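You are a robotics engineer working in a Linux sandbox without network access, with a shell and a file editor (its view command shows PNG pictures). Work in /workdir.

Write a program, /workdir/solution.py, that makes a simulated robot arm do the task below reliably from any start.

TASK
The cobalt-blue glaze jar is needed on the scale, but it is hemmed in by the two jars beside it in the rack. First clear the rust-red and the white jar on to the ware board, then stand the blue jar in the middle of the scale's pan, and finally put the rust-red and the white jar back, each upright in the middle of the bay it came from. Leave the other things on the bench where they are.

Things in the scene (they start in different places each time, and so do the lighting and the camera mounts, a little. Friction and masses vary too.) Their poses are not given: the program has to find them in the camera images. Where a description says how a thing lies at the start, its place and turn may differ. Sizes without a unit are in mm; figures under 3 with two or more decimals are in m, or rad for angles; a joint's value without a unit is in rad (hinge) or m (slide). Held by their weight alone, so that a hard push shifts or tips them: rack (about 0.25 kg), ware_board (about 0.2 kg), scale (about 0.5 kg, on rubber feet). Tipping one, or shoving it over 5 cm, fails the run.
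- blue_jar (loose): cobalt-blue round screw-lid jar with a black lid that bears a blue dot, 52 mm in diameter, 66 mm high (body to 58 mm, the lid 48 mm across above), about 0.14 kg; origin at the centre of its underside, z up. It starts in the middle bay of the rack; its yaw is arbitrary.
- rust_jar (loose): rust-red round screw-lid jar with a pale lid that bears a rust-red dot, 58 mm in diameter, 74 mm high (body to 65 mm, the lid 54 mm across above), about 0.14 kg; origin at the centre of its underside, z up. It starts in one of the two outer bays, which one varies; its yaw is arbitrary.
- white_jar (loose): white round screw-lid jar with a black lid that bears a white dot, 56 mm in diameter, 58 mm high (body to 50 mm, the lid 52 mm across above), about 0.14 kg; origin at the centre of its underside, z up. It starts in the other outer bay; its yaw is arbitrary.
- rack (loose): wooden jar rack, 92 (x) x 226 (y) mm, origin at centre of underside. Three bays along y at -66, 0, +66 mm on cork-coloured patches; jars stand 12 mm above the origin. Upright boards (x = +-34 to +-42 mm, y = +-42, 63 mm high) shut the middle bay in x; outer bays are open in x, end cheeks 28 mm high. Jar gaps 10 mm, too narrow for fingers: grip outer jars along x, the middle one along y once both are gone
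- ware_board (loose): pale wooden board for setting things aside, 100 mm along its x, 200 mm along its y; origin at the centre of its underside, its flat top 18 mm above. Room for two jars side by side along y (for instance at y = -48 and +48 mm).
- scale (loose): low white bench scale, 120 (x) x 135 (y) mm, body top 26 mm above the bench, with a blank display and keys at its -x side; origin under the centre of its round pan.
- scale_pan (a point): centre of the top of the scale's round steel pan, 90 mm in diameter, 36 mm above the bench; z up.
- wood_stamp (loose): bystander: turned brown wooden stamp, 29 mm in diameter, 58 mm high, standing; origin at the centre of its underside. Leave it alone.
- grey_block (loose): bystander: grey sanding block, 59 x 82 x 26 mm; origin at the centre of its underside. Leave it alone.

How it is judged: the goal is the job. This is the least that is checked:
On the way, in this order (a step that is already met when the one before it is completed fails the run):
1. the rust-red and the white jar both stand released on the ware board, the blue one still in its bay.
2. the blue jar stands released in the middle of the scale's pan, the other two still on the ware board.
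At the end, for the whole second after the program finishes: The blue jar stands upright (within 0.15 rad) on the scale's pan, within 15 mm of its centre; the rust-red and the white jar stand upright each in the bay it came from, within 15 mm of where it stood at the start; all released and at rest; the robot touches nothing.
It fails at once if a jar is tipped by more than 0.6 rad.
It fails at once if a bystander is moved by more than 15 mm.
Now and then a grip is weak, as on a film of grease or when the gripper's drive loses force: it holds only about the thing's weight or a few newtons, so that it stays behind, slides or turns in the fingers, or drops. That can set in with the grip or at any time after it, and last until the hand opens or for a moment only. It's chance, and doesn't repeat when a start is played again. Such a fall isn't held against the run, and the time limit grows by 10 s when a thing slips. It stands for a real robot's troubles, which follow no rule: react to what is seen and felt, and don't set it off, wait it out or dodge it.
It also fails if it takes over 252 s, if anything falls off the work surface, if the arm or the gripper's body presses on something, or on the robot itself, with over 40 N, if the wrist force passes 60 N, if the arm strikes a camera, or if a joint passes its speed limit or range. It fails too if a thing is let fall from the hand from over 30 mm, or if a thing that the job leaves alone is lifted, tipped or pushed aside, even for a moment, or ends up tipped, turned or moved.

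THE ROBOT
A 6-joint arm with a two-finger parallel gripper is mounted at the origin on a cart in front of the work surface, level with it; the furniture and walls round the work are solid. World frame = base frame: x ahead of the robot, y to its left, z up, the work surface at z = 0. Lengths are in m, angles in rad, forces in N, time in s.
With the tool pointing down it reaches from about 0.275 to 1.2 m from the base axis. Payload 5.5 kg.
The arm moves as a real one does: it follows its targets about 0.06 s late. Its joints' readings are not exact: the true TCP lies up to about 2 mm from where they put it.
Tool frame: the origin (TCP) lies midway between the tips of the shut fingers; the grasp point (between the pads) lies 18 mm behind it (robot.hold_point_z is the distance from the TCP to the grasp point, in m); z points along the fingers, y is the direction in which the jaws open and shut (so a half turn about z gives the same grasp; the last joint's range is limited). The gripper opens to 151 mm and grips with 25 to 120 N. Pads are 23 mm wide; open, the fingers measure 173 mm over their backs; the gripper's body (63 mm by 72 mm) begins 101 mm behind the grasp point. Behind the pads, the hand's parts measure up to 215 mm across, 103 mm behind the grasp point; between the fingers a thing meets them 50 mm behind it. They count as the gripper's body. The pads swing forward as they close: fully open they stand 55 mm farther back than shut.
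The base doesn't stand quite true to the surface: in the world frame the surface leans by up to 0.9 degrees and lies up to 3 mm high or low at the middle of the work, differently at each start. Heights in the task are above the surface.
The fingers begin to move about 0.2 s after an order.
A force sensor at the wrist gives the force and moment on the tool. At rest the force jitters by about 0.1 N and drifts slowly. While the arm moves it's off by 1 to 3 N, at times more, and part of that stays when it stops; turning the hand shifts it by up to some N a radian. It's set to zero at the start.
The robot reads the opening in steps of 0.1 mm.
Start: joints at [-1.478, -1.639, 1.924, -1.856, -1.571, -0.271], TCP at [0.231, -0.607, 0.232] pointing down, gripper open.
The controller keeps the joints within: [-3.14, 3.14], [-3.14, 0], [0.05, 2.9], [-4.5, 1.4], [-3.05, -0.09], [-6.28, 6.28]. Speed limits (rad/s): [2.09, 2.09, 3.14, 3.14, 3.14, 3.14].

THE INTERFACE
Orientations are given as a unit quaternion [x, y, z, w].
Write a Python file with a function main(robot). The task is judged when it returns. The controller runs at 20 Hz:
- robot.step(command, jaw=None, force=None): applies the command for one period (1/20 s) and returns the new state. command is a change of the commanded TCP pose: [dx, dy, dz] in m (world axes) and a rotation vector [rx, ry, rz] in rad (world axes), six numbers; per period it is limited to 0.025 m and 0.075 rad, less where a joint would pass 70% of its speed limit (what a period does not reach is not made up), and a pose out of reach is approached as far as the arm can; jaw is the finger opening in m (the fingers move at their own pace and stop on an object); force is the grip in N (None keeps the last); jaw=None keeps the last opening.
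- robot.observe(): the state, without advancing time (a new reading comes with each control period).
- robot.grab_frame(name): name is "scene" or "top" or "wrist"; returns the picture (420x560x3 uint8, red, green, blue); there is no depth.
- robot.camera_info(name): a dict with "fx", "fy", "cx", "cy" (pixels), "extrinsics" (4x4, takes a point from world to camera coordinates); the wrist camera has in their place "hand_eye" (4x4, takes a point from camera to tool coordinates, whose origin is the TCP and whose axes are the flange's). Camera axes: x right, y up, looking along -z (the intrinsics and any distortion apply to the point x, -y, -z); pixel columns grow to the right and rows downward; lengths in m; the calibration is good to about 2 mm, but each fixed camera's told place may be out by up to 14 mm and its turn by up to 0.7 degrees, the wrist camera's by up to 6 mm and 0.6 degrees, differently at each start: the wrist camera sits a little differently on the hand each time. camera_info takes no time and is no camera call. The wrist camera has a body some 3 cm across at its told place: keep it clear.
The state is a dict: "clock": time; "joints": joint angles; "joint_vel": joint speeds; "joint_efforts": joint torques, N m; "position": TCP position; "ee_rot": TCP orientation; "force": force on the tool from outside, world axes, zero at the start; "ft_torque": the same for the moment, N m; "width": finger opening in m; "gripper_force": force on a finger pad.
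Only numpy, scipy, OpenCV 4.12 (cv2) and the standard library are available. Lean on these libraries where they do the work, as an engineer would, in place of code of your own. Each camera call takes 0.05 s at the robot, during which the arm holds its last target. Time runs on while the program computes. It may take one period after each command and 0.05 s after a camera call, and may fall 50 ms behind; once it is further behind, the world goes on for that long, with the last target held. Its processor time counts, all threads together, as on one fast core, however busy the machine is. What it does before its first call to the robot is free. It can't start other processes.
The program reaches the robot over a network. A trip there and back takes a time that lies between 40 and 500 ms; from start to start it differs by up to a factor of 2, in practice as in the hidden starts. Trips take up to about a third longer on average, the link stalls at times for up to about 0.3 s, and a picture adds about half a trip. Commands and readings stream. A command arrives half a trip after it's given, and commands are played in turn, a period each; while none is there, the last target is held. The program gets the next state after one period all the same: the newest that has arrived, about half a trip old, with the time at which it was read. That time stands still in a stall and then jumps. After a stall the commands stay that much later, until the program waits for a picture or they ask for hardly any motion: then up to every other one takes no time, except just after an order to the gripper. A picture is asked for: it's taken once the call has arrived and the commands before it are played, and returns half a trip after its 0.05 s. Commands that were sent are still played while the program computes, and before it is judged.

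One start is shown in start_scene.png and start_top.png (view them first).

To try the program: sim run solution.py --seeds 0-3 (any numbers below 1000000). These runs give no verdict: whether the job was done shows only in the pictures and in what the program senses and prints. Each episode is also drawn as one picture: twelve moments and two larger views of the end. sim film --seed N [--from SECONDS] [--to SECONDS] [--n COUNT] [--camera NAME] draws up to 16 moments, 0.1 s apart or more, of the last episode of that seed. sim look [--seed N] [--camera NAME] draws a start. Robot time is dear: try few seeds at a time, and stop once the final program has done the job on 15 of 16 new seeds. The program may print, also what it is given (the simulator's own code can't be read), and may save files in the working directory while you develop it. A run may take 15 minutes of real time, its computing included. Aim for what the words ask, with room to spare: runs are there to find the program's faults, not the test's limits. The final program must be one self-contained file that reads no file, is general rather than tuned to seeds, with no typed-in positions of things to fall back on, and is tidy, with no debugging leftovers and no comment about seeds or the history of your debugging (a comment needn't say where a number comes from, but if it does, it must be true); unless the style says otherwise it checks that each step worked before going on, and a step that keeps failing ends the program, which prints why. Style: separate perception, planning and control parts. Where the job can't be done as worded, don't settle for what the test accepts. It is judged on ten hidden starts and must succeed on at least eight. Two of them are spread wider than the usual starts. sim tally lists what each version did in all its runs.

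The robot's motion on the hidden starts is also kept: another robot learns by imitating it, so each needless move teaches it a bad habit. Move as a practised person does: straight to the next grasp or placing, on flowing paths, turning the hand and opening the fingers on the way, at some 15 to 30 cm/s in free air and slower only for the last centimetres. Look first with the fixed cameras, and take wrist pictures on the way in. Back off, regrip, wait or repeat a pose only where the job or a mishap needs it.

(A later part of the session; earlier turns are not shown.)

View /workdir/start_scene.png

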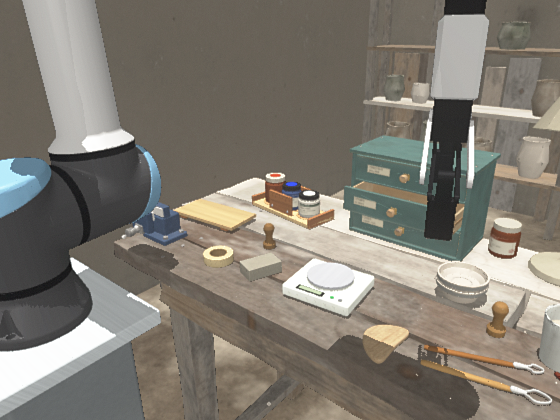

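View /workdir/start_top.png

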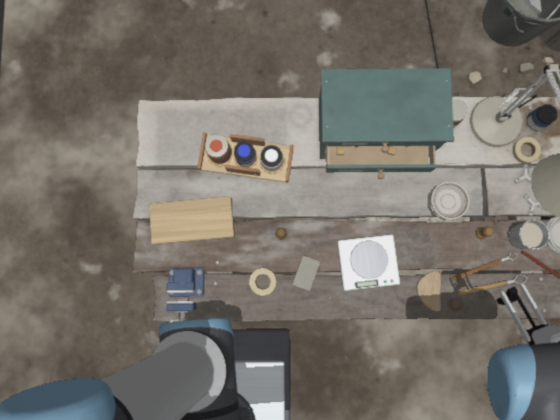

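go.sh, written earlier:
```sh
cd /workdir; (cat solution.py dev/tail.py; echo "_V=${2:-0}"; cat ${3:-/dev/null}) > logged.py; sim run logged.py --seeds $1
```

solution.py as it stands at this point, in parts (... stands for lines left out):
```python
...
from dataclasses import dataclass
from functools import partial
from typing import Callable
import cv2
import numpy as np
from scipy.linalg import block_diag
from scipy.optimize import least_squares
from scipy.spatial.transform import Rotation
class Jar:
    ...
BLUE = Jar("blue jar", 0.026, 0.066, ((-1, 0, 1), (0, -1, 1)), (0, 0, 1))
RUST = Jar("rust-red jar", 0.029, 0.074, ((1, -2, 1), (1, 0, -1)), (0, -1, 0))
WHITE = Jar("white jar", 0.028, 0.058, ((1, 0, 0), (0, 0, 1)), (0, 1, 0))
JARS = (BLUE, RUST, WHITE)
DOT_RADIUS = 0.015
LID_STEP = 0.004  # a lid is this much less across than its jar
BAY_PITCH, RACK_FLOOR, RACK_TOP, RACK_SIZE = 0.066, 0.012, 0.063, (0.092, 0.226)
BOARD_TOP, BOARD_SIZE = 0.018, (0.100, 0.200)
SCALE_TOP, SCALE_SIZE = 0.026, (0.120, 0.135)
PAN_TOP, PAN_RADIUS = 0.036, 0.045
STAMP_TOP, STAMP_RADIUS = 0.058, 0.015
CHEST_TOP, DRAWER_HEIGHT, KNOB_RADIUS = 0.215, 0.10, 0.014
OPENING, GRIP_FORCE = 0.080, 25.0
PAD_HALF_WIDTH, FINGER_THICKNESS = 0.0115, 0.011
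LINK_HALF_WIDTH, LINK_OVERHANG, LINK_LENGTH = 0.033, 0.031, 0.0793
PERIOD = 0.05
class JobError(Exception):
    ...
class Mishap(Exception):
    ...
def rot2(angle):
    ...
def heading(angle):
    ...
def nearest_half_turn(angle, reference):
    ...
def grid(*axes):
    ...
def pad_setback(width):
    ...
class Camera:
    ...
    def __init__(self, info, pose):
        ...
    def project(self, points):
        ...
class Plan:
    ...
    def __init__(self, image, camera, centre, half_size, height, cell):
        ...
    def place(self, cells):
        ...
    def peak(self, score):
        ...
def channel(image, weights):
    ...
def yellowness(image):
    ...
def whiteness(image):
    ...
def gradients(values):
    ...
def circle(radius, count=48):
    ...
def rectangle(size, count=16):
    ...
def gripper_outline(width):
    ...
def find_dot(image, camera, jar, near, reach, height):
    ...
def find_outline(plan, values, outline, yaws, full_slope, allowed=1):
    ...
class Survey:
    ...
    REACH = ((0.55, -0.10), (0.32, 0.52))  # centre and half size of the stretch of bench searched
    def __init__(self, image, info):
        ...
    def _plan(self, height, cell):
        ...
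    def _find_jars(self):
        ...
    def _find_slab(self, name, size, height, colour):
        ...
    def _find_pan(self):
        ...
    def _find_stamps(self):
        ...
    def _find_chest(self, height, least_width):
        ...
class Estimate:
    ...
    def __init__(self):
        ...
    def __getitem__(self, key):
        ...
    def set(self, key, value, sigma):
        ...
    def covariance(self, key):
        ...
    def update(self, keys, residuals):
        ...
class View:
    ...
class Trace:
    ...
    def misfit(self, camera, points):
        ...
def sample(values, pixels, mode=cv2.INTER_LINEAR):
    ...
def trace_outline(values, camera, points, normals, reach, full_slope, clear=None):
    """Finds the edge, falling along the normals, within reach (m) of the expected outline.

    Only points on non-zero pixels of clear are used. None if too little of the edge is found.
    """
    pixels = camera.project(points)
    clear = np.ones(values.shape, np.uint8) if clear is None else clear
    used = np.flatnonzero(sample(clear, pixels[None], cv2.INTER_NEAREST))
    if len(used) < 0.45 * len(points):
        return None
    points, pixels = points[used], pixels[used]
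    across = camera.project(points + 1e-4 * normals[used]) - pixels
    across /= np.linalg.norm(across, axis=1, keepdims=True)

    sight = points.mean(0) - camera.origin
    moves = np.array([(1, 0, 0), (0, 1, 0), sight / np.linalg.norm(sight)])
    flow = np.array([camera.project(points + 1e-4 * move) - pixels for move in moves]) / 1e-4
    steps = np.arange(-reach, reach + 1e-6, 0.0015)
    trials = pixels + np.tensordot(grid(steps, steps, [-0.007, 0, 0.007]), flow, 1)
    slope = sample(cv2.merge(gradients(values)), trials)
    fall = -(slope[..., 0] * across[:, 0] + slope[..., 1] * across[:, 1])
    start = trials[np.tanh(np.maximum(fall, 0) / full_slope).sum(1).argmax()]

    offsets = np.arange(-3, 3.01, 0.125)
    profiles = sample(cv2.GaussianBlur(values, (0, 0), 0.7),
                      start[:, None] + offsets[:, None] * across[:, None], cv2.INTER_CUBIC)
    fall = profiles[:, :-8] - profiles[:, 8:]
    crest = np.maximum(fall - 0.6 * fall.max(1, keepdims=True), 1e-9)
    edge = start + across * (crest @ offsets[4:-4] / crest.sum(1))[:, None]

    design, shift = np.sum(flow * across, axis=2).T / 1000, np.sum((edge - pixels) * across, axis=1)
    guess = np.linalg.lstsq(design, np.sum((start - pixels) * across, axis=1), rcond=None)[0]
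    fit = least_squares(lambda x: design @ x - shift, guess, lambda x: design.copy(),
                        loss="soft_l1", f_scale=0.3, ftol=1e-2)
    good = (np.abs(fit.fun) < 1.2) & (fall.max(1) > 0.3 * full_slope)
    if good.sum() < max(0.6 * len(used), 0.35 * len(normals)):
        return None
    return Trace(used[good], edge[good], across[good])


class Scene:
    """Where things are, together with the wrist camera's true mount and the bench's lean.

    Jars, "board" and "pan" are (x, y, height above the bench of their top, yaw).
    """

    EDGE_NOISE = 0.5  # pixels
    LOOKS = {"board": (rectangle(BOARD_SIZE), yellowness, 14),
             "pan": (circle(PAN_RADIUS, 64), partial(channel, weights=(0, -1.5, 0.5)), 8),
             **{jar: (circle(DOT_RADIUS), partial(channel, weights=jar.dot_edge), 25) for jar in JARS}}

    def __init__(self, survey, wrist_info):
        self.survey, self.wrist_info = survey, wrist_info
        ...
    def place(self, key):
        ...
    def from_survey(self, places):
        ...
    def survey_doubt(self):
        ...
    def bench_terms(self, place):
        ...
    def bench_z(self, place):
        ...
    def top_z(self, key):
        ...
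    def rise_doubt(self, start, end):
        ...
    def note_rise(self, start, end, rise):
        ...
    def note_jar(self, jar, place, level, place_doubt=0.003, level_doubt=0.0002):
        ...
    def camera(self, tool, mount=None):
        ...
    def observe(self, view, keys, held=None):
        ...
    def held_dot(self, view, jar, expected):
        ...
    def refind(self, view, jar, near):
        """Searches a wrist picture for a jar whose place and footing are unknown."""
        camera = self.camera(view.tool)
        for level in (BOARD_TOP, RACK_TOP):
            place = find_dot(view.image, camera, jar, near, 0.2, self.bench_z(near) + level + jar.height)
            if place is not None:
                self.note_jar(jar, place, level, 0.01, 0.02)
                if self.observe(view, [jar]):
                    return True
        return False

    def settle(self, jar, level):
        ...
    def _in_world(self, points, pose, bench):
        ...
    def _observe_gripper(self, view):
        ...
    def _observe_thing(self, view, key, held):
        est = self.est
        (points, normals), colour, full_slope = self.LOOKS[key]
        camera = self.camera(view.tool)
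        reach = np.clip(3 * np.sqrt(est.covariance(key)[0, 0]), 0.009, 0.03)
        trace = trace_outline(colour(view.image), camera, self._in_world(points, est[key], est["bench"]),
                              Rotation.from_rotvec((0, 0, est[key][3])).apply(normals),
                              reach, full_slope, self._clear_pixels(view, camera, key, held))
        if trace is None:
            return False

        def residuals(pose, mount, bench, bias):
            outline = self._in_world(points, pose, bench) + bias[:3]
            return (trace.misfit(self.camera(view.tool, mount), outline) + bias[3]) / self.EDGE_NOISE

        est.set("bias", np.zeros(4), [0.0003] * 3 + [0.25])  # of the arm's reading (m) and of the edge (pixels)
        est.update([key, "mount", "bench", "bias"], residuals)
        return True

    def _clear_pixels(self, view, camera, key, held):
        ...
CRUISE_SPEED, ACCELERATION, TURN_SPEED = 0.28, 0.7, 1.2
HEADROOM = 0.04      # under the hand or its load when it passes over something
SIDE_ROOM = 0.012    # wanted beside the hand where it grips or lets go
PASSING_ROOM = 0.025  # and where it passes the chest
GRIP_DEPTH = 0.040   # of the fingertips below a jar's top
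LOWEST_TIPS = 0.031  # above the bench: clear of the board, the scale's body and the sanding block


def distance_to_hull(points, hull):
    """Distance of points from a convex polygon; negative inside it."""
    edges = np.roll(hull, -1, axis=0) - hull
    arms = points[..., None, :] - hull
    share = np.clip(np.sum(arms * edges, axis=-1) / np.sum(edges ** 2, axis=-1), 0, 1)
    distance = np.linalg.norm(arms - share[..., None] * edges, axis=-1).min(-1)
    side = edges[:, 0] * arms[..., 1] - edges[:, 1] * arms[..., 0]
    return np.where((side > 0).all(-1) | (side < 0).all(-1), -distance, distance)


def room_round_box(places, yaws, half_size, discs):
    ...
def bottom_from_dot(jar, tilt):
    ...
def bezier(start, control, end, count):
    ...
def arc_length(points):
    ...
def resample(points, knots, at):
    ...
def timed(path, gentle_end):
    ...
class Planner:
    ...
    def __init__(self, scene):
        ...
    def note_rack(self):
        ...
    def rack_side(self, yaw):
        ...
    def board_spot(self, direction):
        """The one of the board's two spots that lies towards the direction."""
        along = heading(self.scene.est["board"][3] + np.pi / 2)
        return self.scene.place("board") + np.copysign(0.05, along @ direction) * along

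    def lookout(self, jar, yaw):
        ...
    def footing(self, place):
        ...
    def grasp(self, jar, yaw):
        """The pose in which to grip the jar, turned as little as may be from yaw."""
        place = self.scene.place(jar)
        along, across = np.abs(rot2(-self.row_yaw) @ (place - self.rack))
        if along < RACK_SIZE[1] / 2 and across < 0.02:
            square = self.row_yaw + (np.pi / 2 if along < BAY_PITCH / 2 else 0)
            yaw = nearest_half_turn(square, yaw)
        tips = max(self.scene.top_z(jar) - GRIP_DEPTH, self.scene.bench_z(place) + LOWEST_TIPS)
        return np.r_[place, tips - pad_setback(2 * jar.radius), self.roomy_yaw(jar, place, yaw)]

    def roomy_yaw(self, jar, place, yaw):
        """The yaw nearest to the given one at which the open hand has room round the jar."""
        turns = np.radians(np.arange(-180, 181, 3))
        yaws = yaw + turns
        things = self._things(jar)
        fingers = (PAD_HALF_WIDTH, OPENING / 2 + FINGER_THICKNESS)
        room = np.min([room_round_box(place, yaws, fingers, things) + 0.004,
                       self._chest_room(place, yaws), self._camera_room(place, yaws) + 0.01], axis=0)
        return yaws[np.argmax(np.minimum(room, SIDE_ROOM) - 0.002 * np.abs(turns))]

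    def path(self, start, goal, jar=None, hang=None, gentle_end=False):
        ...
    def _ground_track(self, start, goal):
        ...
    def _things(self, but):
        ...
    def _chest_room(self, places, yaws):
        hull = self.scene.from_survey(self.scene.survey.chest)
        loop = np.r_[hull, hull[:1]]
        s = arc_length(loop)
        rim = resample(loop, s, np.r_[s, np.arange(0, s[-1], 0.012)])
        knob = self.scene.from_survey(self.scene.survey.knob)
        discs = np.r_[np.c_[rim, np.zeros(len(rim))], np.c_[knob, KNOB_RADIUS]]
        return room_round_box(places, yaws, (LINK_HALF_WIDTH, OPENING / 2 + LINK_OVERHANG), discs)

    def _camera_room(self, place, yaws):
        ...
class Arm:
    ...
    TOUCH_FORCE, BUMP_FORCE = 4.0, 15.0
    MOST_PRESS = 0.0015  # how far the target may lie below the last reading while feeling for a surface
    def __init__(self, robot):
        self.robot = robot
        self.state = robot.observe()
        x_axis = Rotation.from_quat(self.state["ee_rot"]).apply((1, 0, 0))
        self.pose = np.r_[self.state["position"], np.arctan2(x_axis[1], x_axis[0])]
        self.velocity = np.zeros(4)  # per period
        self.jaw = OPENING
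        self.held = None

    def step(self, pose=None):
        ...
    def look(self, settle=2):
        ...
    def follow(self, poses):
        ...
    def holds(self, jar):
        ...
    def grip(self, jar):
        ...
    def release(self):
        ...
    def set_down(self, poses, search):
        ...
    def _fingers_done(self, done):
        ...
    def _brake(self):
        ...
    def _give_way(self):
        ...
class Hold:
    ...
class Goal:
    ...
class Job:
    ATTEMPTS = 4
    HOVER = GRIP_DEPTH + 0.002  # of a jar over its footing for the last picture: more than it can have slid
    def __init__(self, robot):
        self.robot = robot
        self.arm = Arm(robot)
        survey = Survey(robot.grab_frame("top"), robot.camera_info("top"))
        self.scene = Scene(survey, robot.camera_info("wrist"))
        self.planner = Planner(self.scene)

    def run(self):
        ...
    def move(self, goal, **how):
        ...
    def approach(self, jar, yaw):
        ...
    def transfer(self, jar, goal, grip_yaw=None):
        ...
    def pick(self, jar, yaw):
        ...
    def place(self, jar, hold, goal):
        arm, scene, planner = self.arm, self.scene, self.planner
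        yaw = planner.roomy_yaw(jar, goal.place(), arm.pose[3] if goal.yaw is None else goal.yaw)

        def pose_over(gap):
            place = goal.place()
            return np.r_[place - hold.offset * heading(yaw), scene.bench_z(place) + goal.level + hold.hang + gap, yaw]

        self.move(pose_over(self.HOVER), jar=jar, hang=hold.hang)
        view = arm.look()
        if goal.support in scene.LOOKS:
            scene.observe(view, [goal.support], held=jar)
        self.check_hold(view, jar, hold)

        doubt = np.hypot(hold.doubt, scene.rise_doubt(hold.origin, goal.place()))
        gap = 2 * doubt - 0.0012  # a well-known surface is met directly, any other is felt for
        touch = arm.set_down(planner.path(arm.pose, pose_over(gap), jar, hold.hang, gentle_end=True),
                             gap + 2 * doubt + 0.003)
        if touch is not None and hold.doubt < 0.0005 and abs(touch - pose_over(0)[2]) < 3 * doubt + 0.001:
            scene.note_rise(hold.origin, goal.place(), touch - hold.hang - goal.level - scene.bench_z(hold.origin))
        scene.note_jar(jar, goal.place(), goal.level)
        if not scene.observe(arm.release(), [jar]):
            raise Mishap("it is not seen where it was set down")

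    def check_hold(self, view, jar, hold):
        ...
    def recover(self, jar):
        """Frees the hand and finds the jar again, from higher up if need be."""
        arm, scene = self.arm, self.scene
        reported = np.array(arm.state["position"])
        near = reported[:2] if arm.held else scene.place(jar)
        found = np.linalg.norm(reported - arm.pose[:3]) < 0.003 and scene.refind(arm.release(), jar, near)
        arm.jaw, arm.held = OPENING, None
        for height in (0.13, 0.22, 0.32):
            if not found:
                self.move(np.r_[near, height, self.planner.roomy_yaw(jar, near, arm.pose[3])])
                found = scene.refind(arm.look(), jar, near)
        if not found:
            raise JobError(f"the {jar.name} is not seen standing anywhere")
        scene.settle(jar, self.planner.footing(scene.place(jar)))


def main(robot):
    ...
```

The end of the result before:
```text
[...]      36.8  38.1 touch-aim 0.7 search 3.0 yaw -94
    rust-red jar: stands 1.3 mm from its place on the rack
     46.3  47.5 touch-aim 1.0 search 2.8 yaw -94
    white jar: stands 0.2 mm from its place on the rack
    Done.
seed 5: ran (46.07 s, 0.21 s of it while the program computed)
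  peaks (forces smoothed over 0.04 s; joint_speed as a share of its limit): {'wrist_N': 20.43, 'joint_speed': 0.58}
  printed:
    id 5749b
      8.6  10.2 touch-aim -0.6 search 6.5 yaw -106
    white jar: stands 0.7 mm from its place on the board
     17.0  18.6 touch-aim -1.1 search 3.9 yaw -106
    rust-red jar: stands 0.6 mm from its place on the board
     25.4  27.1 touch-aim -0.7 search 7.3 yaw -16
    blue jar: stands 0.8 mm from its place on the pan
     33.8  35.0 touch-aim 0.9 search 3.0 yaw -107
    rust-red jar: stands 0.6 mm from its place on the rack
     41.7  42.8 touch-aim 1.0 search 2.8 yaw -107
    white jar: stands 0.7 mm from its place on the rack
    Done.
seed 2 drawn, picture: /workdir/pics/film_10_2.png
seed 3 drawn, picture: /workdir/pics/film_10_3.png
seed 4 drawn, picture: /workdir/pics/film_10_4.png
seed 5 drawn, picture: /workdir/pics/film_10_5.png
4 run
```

```bash
cd /workdir; python3 - <<'E'
exec(open('dev/ed.py').read())
rep("np.copysign(0.05, along","np.copysign(0.054, along")
between("    def roomy_yaw","    def path(",'''    def roomy_yaw(self, jar, place, level, yaw):
        """The yaw nearest to the given one at which the open hand has room round the jar."""
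        turns = np.radians(np.arange(-180, 181, 3))
        yaws = yaw + turns
        things = self._things(jar)
        taller = things[things[:, 3] > level + jar.height]
        room = np.min([room_round_box(place, yaws, FINGERS_BOX, things) + 0.004,
                       room_round_box(place, yaws, LINKS_BOX, taller) + 0.008,
                       self._chest_room(place, yaws), self._camera_room(place, yaws) + 0.01], axis=0)
        return yaws[np.argmax(np.minimum(room, SIDE_ROOM) - 0.002 * np.abs(turns))]

''')
rep("self.roomy_yaw(jar, place, yaw)]","self.roomy_yaw(jar, place, level, yaw)]")
rep("        tips = max(self.scene.top_z","        level = self.scene.est[jar][2] - jar.height\n        tips = max(self.scene.top_z")
rep("roomy_yaw(jar, goal.place(), arm","roomy_yaw(jar, goal.place(), goal.level, arm")
rep("roomy_yaw(jar, near, arm","roomy_yaw(jar, near, height, arm")
rep("(LINK_HALF_WIDTH, OPENING / 2 + LINK_OVERHANG), discs","LINKS_BOX, discs")
rep("\n\ndef distance_to_hull","""FINGERS_BOX = (PAD_HALF_WIDTH, OPENING / 2 + FINGER_THICKNESS)  # half sizes of the open hand, from above
LINKS_BOX = (LINK_HALF_WIDTH, OPENING / 2 + LINK_OVERHANG)


def distance_to_hull""")
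rep("    EDGE_NOISE = 0.5  # pixels\n","")
rep("        def residuals(pose, mount","        noise = 0.5 if key in JARS else 1.5  # pixels; side faces and shadows blur the edges of board and pan\n\n        def residuals(pose, mount")
rep("            return False\n\n        noise","            return False\n        noise")
rep("/ self.EDGE_NOISE","/ noise")
rep("        doubt = np.hypot(hold.doubt, scene.rise_doubt(hold.origin, goal.place()))\n","""        doubt = np.linalg.norm([hold.doubt, scene.rise_doubt(hold.origin, goal.place()),
                                0 if goal.support in self.touched else 0.0008])
        self.touched.add(goal.support)
""")
rep("        self.planner = Planner(self.scene)\n","        self.planner = Planner(self.scene)\n        self.touched = {\"rack\"}  # supports whose height is known from a jar held on them\n")
rep("        self.robot = robot\n        self.arm","        self.arm")
save()
E
sh dev/go.sh 14-21 | grep -v stands.[0-2]
```

```text
seed 14: ran (50.54 s, 0.28 s of it while the program computed)
  peaks (forces smoothed over 0.04 s; joint_speed as a share of its limit): {'wrist_N': 17.22, 'joint_speed': 0.34}
  printed:
    id 336b5
      9.4  11.9 touch-aim -3.3 search 9.8 yaw 93
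     18.9  20.1 touch-aim 0.2 search 3.8 yaw 93
     27.8  29.9 touch-aim -1.7 search 10.2 yaw 6
     37.3  38.6 touch-aim 0.4 search 3.0 yaw 93
     45.7  47.0 touch-aim 0.7 search 2.8 yaw 93
    Done.
seed 15: ran (45.67 s, 0.17 s of it while the program computed)
  peaks (forces smoothed over 0.04 s; joint_speed as a share of its limit): {'wrist_N': 21.6, 'joint_speed': 0.42}
  printed:
    id 0d012
      8.8  10.7 touch-aim -1.7 search 7.4 yaw -96
     16.9  18.1 touch-aim 0.4 search 3.8 yaw -96
     25.1  27.7 touch-aim -3.8 search 9.0 yaw -186
     34.2  35.4 touch-aim 0.5 search 3.0 yaw -96
     41.3  42.4 touch-aim 0.6 search 2.8 yaw -96
    Done.
seed 16: ran (48.18 s, 0.28 s of it while the program computed)
  peaks (forces smoothed over 0.04 s; joint_speed as a share of its limit): {'wrist_N': 15.92, 'joint_speed': 0.28}
  printed:
    id 767f7
      9.4  11.0 touch-aim -1.0 search 11.0 yaw -83
     18.4  19.5 touch-aim 0.2 search 3.8 yaw -56
     26.1  27.7 touch-aim -1.1 search 6.7 yaw 7
     34.9  36.0 touch-aim 0.5 search 3.0 yaw -83
     43.7  44.9 touch-aim 0.8 search 2.8 yaw -83
    Done.
seed 17: ran (44.39 s, 0.23 s of it while the program computed)
  peaks (forces smoothed over 0.04 s; joint_speed as a share of its limit): {'wrist_N': 21.02, 'joint_speed': 0.35}
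  printed:
    id 289f0
      8.4   9.8 touch-aim -0.3 search 7.6 yaw 80
     15.6  17.1 touch-aim -0.6 search 3.9 yaw 80
    blue jar: has slid 2 mm and leans -0.04 rad
     23.9  26.7 touch-aim -6.1 search 12.4 yaw -10
     33.1  34.2 touch-aim 0.5 search 2.9 yaw 79
     40.2  41.2 touch-aim 0.9 search 2.9 yaw 79
    Done.
seed 18: ran (47.17 s, 0.15 s of it while the program computed)
  peaks (forces smoothed over 0.04 s; joint_speed as a share of its limit): {'wrist_N': 22.79, 'joint_speed': 0.47}
  printed:
    id 7e250
      8.6  10.7 touch-aim -1.9 search 6.8 yaw 67
     16.9  18.7 touch-aim -1.3 search 4.1 yaw 67
     26.0  28.2 touch-aim -2.7 search 9.3 yaw 181
     35.3  36.4 touch-aim 0.7 search 2.9 yaw 67
     42.6  43.8 touch-aim 0.8 search 2.9 yaw 67
    Done.
seed 19: ran (46.14 s, 0.16 s of it while the program computed)
  peaks (forces smoothed over 0.04 s; joint_speed as a share of its limit): {'wrist_N': 23.18, 'joint_speed': 0.46}
  printed:
    id 3559f
      9.1  11.1 touch-aim -1.9 search 9.1 yaw -119
     17.4  18.9 touch-aim -0.4 search 3.7 yaw -119
     25.7  27.7 touch-aim -2.3 search 8.1 yaw -29
     34.3  35.4 touch-aim 0.8 search 2.9 yaw -118
     41.8  42.9 touch-aim 1.0 search 2.9 yaw -118
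    Done.
seed 20: ran (47.24 s, 0.21 s of it while the program computed)
  peaks (forces smoothed over 0.04 s; joint_speed as a share of its limit): {'wrist_N': 20.84, 'joint_speed': 0.42}
  printed:
    id c2c8c
      9.0  11.1 touch-aim -2.1 search 8.2 yaw -90
     17.7  18.9 touch-aim 0.1 search 3.8 yaw -90
     26.4  28.1 touch-aim -0.4 search 10.4 yaw -180
     35.1  36.3 touch-aim 0.7 search 2.9 yaw -90
     42.8  43.9 touch-aim 0.7 search 2.8 yaw -90
    Done.
seed 21: ran (44.07 s, 0.16 s of it while the program computed)
  peaks (forces smoothed over 0.04 s; joint_speed as a share of its limit): {'wrist_N': 19.55, 'joint_speed': 0.48}
  printed:
    id 6552e
      8.9  10.4 touch-aim -0.4 search 7.8 yaw -110
     16.5  18.1 touch-aim -1.0 search 3.7 yaw -110
     25.0  26.2 touch-aim 0.2 search 8.4 yaw -20
     32.6  33.7 touch-aim 1.1 search 2.9 yaw -111
     39.8  40.8 touch-aim 1.1 search 2.9 yaw -111
    Done.
seed 14 drawn, picture: /workdir/pics/film_18_14.png
seed 15 drawn, picture: /workdir/pics/film_18_15.png
seed 16 drawn, picture: /workdir/pics/film_18_16.png
seed 17 drawn, picture: /workdir/pics/film_18_17.png
seed 18 drawn, picture: /workdir/pics/film_18_18.png
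seed 19 drawn, picture: /workdir/pics/film_18_19.png
seed 20 drawn, picture: /workdir/pics/film_18_20.png
seed 21 drawn, picture: /workdir/pics/film_18_21.png
8 run
```

```bash
cd /workdir; cat > dev/scan.py <<'E'
exec(open('dev/ld.py').read())
for i in sys.argv[1:] or [f[8:13] for f in glob.glob('dev/run_*.pkl')]:
    _,L,P=load(i); ev=[]; n=0; m=0; fm=0
    for c,j,s in L:
        n=n+1 if j<.07 else 0; m=m+1 if j>.07 else 0
        if n>12 and s['gripper_force']<22: ev.append((round(s['clock'],1),round(s['gripper_force'],1)))
        if m>8: fm=max(fm,np.linalg.norm(s['force']))
    print(i,'open-hand peak',round(fm,1),ev[:6],len(ev))
E
python3 dev/scan.py; python3 -c "
exec(open('dev/ld.py').read())
I=[]
for i in ('289f0','c2c8c','7e250'):
    _,L,P=load(i); I+=[P[k][1] for k in (8,9,10,16)]
mont(I)"
```

View /workdir/m.png

```text
3559f open-hand peak 9.1 [] 0
5749b open-hand peak 9.6 [] 0
6552e open-hand peak 6.6 [] 0
a8a1c open-hand peak 8.1 [] 0
336b5 open-hand peak 8.5 [] 0
0d012 open-hand peak 6.6 [] 0
c2c8c open-hand peak 6.2 [] 0
cf26f open-hand peak 5.2 [] 0
9153f open-hand peak 9.1 [] 0
767f7 open-hand peak 7.6 [] 0
0f811 open-hand peak 4.2 [] 0
7e250 open-hand peak 6.4 [] 0
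289f0 open-hand peak 6.3 [(23.2, 18.3)] 1
```

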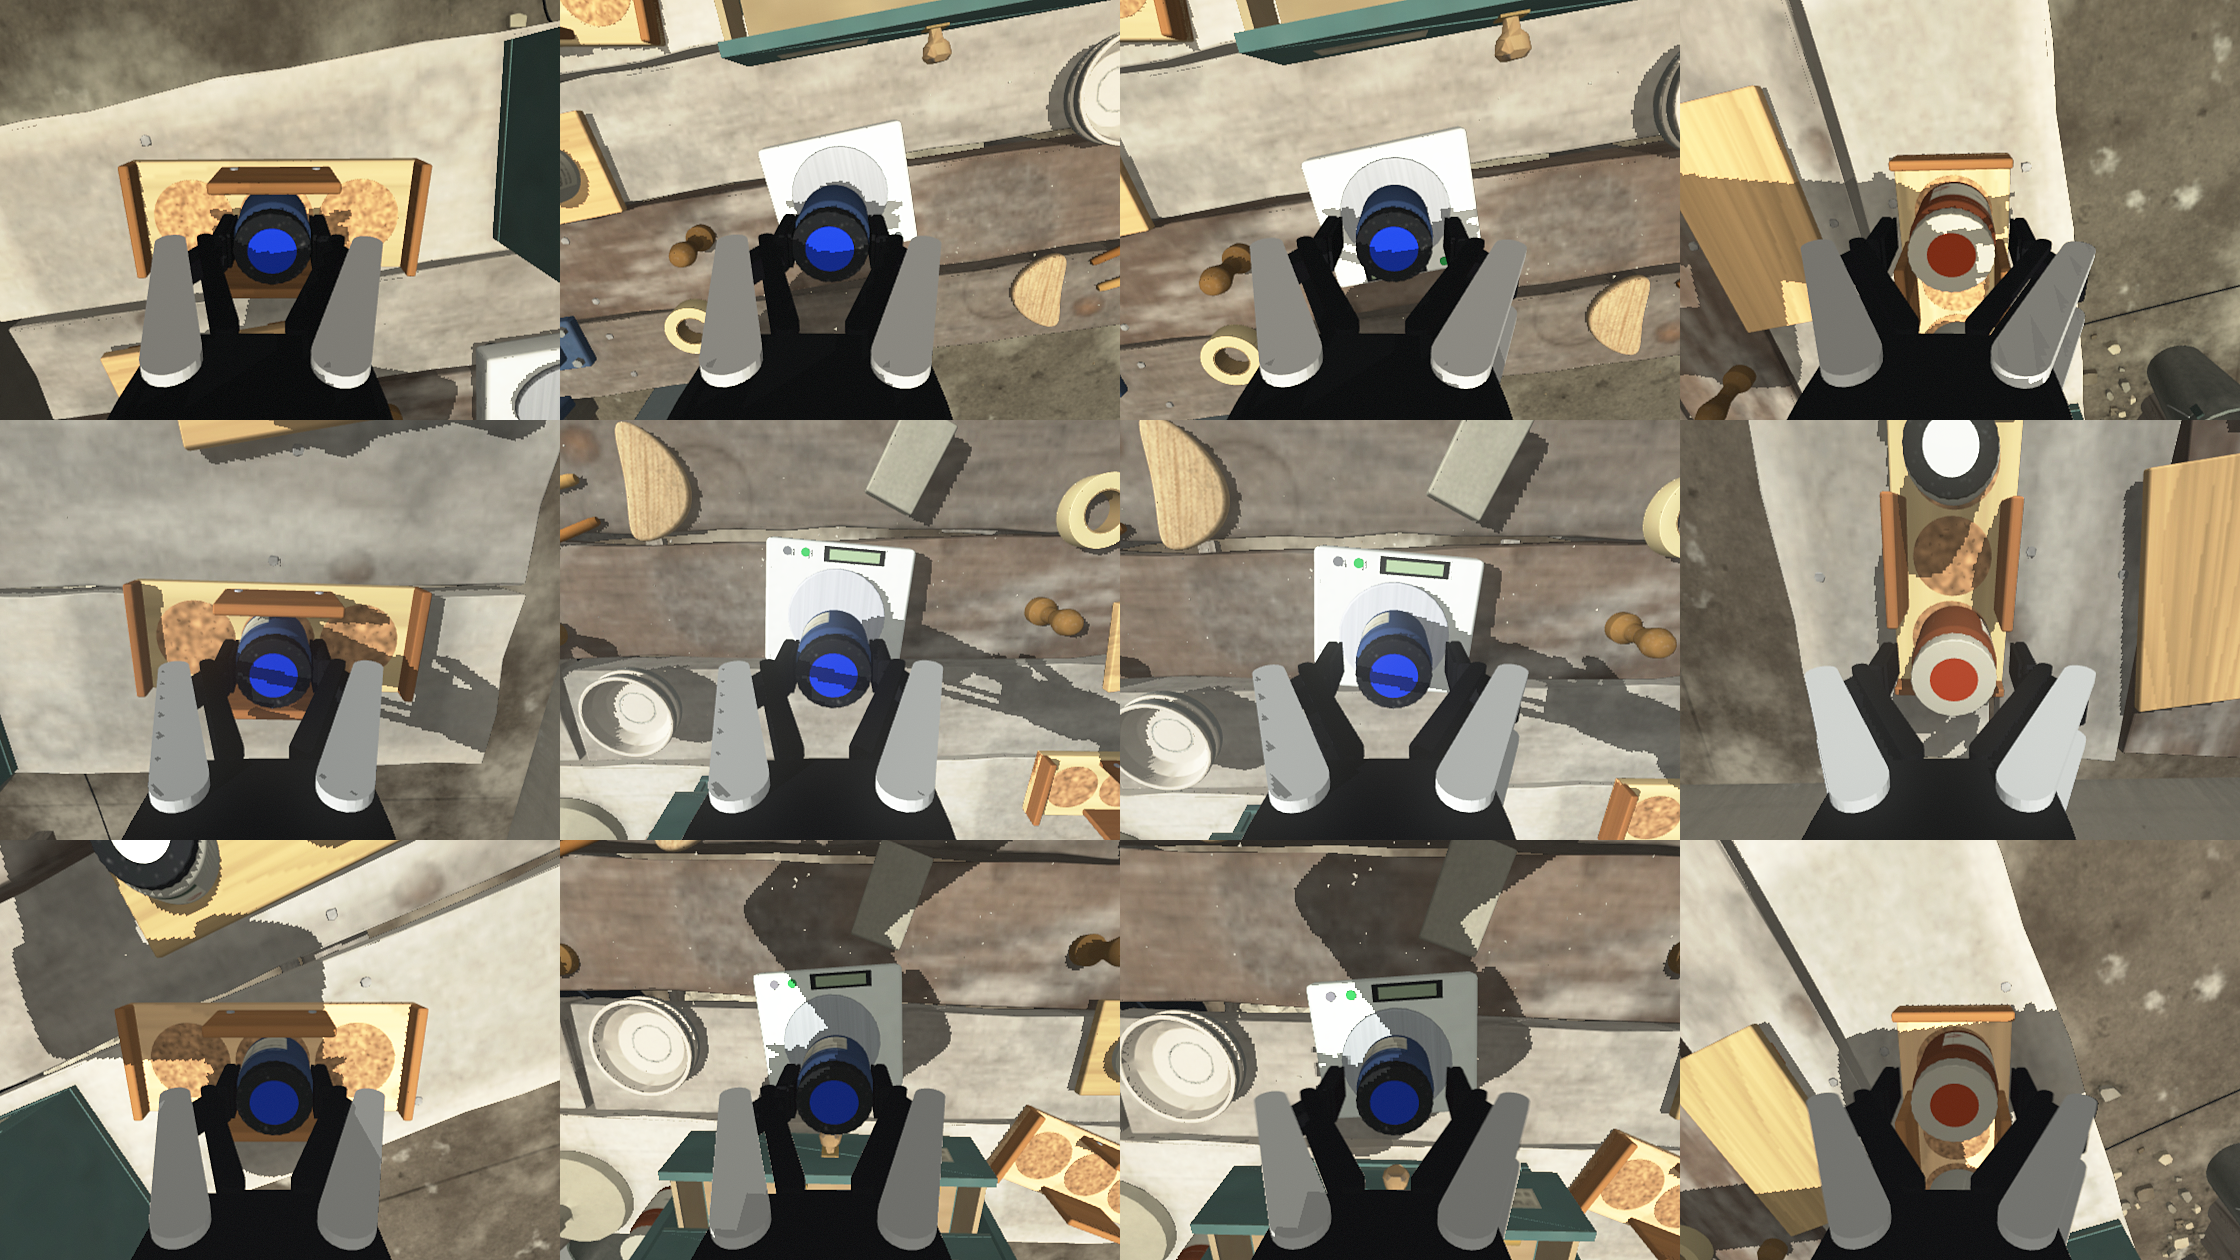

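```bash
cd /workdir; python3 -c "
exec(open('dev/ld.py').read())
_,L,P=load('5749b'); m=0
for k,(c,j,s) in enumerate(L):
    m=m+1 if j>.07 else 0
    if m>8 and np.linalg.norm(s['force'])>8: show(L,s['clock']-.35,s['clock']+.2); break
"
cat > dev/inj.py <<'E'
_st=_Rec.step; _S=dict(n=0,prev=1,k=0,z=0,xy=0,t=None)
def _step(s,c,jaw=None,force=None):
    S=_S
    if jaw<.07 and S['prev']>.07: S.update(n=S['n']+1,z=0,xy=0,t=None)
    S['prev']=jaw; S['z']+=c[2]; S['xy']+=np.hypot(c[0],c[1])
    if jaw<.07:
        mode={1:'stay',3:'slide',4:'stay',6:'drop',8:'drop2'}.get(S['n'])
        go={'stay':S['z']>0,'slide':S['z']>0,'drop':S['xy']>0.03,'drop2':S['xy']>0.08,None:False}[mode]
        if go and S['t'] is None: S['t']=0
        if S['t'] is not None:
            if S['t']==0 and mode in('stay','slide'):
                for _ in range(6): _st(s,np.zeros(6),jaw+0.0205,force)
            S['t']+=1
            if S['t']<={'stay':6,'slide':1}.get(mode,5): jaw+=0.0205
    return _st(s,c,jaw,force)
_Rec.step=_step
E
sh dev/go.sh 22-24 0 dev/inj.py
cat > dev/fuzz.py <<'E'
exec(open('dev/ld.py').read())
import copy
info,L,P=load('9153f'); S0=Survey(P[0][1],info['top']); rng=np.random.default_rng(0); bad=0; print(S0.knob,S0.chest[:,1].max(),S0.chest[:,0].min())
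for k in range(300):
    S=copy.copy(S0); c=rng.uniform((.56,-.125),(.72,.06)); a=rng.uniform(-.55,.55); r=heading(a+np.pi/2)*.066*rng.choice([-1,1])
    S.jars={BLUE:c,RUST:c+r,WHITE:c-r}; A=rng.uniform((.36,-.39),(.525,-.24)); B=rng.uniform((.38,-.02),(.47,.12)); S.stamps=[]
    S.board,S.pan=(A,B) if k%2 else (B,A); S.board_yaw=rng.uniform(-.3,.3)
    sc=Scene(S,info['wrist']); pl=Planner(sc); p=np.array([.231,-.607,.232,-1.207]); side=pl.rack_side(p[3]); ah=heading(side)
    f,s=sorted((RUST,WHITE),key=lambda j:sc.place(j)@ah); R=[]; Y=[]
    def mv(g,j=None):
        global p
        q=pl.path(p,g,j,.03); r=pl._chest_room(q[:,:2],q[:,3]); R.append(r.min()); Y.append(g[3]); d=np.diff(np.vstack([p,q]),axis=0)
        assert np.linalg.norm(d[:,:3],axis=1).max()<.016 and abs(d[:,3]).max()<.07 and np.hypot(q[:,0],q[:,1]).min()>.31,(k,np.hypot(q[:,0],q[:,1]).min())
        p=g
    try:
        mv(pl.lookout(f,side)); sc.est.set('top shift',np.zeros(2),.002)
        for j,t,l,y,y2 in ((f,pl.board_spot(-ah),.018,side,None),(s,pl.board_spot(ah),.018,side,None),(BLUE,S.pan,.036,None,None),(s,pl.bays[s],.012,side,side),(f,pl.bays[f],.012,side,side)):
            mv(pl.grasp(j,p[3] if y is None else y)); mv(np.r_[t,l+.03,pl.roomy_yaw(j,t,l,p[3] if y2 is None else y2)],j); sc.note_jar(j,t,l)
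    except JobError as e: print(k,e,c,a,R); continue
    if min(R)<.006 or abs(np.diff(Y)).max()>2.9: print(k,c,round(a,2),A,np.round(np.array(R)*1000),np.round(np.degrees(Y)))
E
python3 dev/fuzz.py
```

```text
37.43 [-2.6 13.5 -2.5  0. ] [ 0.5409 -0.0112  0.1213] 0.08 [-0.4 -1.   0.3] 0.0
37.47 [-2.4 12.4 -3.9  0. ] [ 0.5391 -0.002   0.1213] 0.08 [ 0.5 -0.1  0.6] 0.0
37.53 [-1.9 10.1 -5.1 -0. ] [0.5367 0.0097 0.1212] 0.08 [-0.3  4.3  0.4] 0.0
37.58 [-1.4  7.4 -6.1  0. ] [0.5364 0.0109 0.1212] 0.08 [ 0.3  0.3 -0.2] 0.0
37.62 [-0.9  4.9 -7.1  0. ] [0.5365 0.0114 0.1213] 0.08 [ 1.7 -9.5 -0.2] 0.0
37.68 [-0.5  2.5 -8.2  0. ] [0.5349 0.021  0.1213] 0.08 [ 0.5 -2.9  0.7] 0.0
37.73 [-0.1  0.4 -9.4  0. ] [0.5327 0.0319 0.1213] 0.08 [ 0.2 -0.4 -0. ] 0.0
37.77 [ 0.   0.  -8.3  0. ] [0.53   0.0457 0.1212] 0.08 [-1.  -0.3  0.4] 0.0
37.83 [ 0.   0.  -6.8  0. ] [0.5274 0.0596 0.1211] 0.08 [-0.7 -0.3 -0.1] 0.0
seed 22: ran (51.36 s, 0.26 s of it while the program computed)
  peaks (forces smoothed over 0.04 s; joint_speed as a share of its limit): {'wrist_N': 15.57, 'joint_speed': 0.55}
  printed:
    id aeb79
    white jar: it slipped out of the fingers
    white jar: stands 180.6 mm from its place on the board
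     14.3  16.0 touch-aim -1.2 search 8.2 yaw -78
    white jar: stands 0.2 mm from its place on the board
    rust-red jar: has slid 15 mm and leans 0.00 rad
     23.1  25.1 touch-aim -3.2 search 11.0 yaw -78
    rust-red jar: stands 0.8 mm from its place on the board
    blue jar: it slipped out of the fingers
    blue jar: stands 332.2 mm from its place on the pan
     37.4  38.5 touch-aim 0.2 search 10.4 yaw 12
    blue jar: stands 1.0 mm from its place on the pan
    rust-red jar: it slipped out of the fingers
    Stopped: the rust-red jar is not seen standing anywhere.
seed 23: ran (60.67 s, 0.17 s of it while the program computed)
  peaks (forces smoothed over 0.04 s; joint_speed as a share of its limit): {'wrist_N': 17.27, 'joint_speed': 0.58}
  printed:
    id 8207e
    rust-red jar: it slipped out of the fingers
    rust-red jar: stands 451.4 mm from its place on the board
     14.2  16.1 touch-aim -2.8 search 12.0 yaw -104
    rust-red jar: stands 0.3 mm from its place on the board
    white jar: has slid 15 mm and leans -0.02 rad
     23.7  24.9 touch-aim -0.4 search 12.3 yaw -104
    white jar: stands 1.3 mm from its place on the board
    blue jar: it slipped out of the fingers
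    blue jar: stands 157.5 mm from its place on the pan
     36.0  37.4 touch-aim -0.6 search 7.6 yaw -194
    blue jar: stands 0.4 mm from its place on the pan
    rust-red jar: it slipped out of the fingers
    rust-red jar: stands 357.4 mm from its place on the rack
    rust-red jar: the grip is poor (38 mm, 0 N)
    rust-red jar: stands 381.0 mm from its place on the rack
    rust-red jar: the grip is poor (38 mm, 0 N)
    rust-red jar: stands 385.3 mm from its place on the rack
    rust-red jar: the grip is poor (38 mm, 0 N)
    rust-red jar: stands 386.0 mm from its place on the rack
    Stopped: the rust-red jar is not on the rack after 4 attempts.
seed 24: ran (73.49 s, 0.27 s of it while the program computed)
  peaks (forces smoothed over 0.04 s; joint_speed as a share of its limit): {'wrist_N': 17.09, 'joint_speed': 0.53}
  printed:
    id b8510
    rust-red jar: it slipped out of the fingers
    rust-red jar: stands 416.0 mm from its place on the board
     15.5  18.6 touch-aim -4.4 search 11.6 yaw -96
    rust-red jar: stands 0.5 mm from its place on the board
    white jar: has slid 12 mm and leans -0.02 rad
     27.2  30.0 touch-aim -3.6 search 12.4 yaw -96
    white jar: stands 0.5 mm from its place on the board
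    blue jar: it slipped out of the fingers
    blue jar: stands 183.5 mm from its place on the pan
     42.8  44.1 touch-aim 0.2 search 8.0 yaw -186
    blue jar: stands 0.9 mm from its place on the pan
    rust-red jar: it slipped out of the fingers
    rust-red jar: stands 300.5 mm from its place on the rack
     58.0  59.9 touch-aim -1.3 search 5.9 yaw -96
    rust-red jar: stands 1.1 mm from its place on the rack
    white jar: it slipped out of the fingers
    Stopped: the white jar is not seen standing anywhere.
seed 22 drawn, picture: /workdir/pics/film_21_22.png
seed 23 drawn, picture: /workdir/pics/film_21_23.png
seed 24 drawn, picture: /workdir/pics/film_21_24.png
3 run
[ 0.564 -0.375] -0.243 0.5780000000000001
25 [ 0.6761 -0.1088] -0.12 [ 0.5041 -0.3192] [20. 28. -0. -0. 18. 18. 60. 18. 18. -0. -0.] [83. 83. -1. 83. 83. -7. -7. 83. 83. -1. 83.]
58 [ 0.658 -0.012] -0.13 [ 0.5227 -0.3258] [ 46. 255. 249. 124. 124. 141.   2.   2. 124. 124. 249.] [-97. -97. -97. -97. -97.  -7. -22. -97. -97. -97. -97.]
69 [ 0.5809 -0.1095] -0.19 [ 0.513  -0.3191] [ 47. 152.  13.  13.  -4.  -4.  59.  -4.  -4.  13.  13.] [-101. -101. -152. -101. -182. -191. -191. -182. -101. -152. -101.]
127 [ 0.656  -0.0977] -0.15 [ 0.5017 -0.3198] [26. 37.  5.  5. 16. 16. 70. 16. 16.  5.  5.] [ 82.  82.   1.  82.  82. 172. 172.  82.  82.   1.  82.]
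179 [ 0.575  -0.0894] 0.53 [ 0.5187 -0.3896] [44. 50. 15. 15. -0. -1. 82. -1. -0. 15. 15.] [-240. -240. -174. -240. -201. -150. -150. -201. -240. -174. -240.]
187 [0.6976 0.0165] -0.19 [ 0.514  -0.2609] [ 47. 281.  18.  19.   1.   1. 184.   1.   1.  19.  18.] [-101. -101. -101. -101. -194. -191. -191. -194. -101. -101. -101.]
260 [0.6334 0.0053] 0.11 [ 0.5241 -0.2719] [ 52. 278. 278. 146. 146. 162.  13.  13. 146. 146. 278.] [-84. -84. -84. -84. -84.   6. 156. -84. -84. -84. -84.]
269 [0.6614 0.0082] -0.1 [ 0.5168 -0.2868] [ 44. 277.  12.  12.  -5.  -5. 177.  -5.  -5.  12.  12.] [ -96.  -96. -105.  -96. -201. -186. -186. -201.  -96. -105.  -96.]
274 [ 0.6526 -0.1008] -0.07 [ 0.5195 -0.367 ] [ 24.  38.  38. 170. 170.  69.  -2.  -2. 170. 170.  38.] [86. 86. 86. 86. 86. -4. -7. 86. 86. 86. 86.]
```

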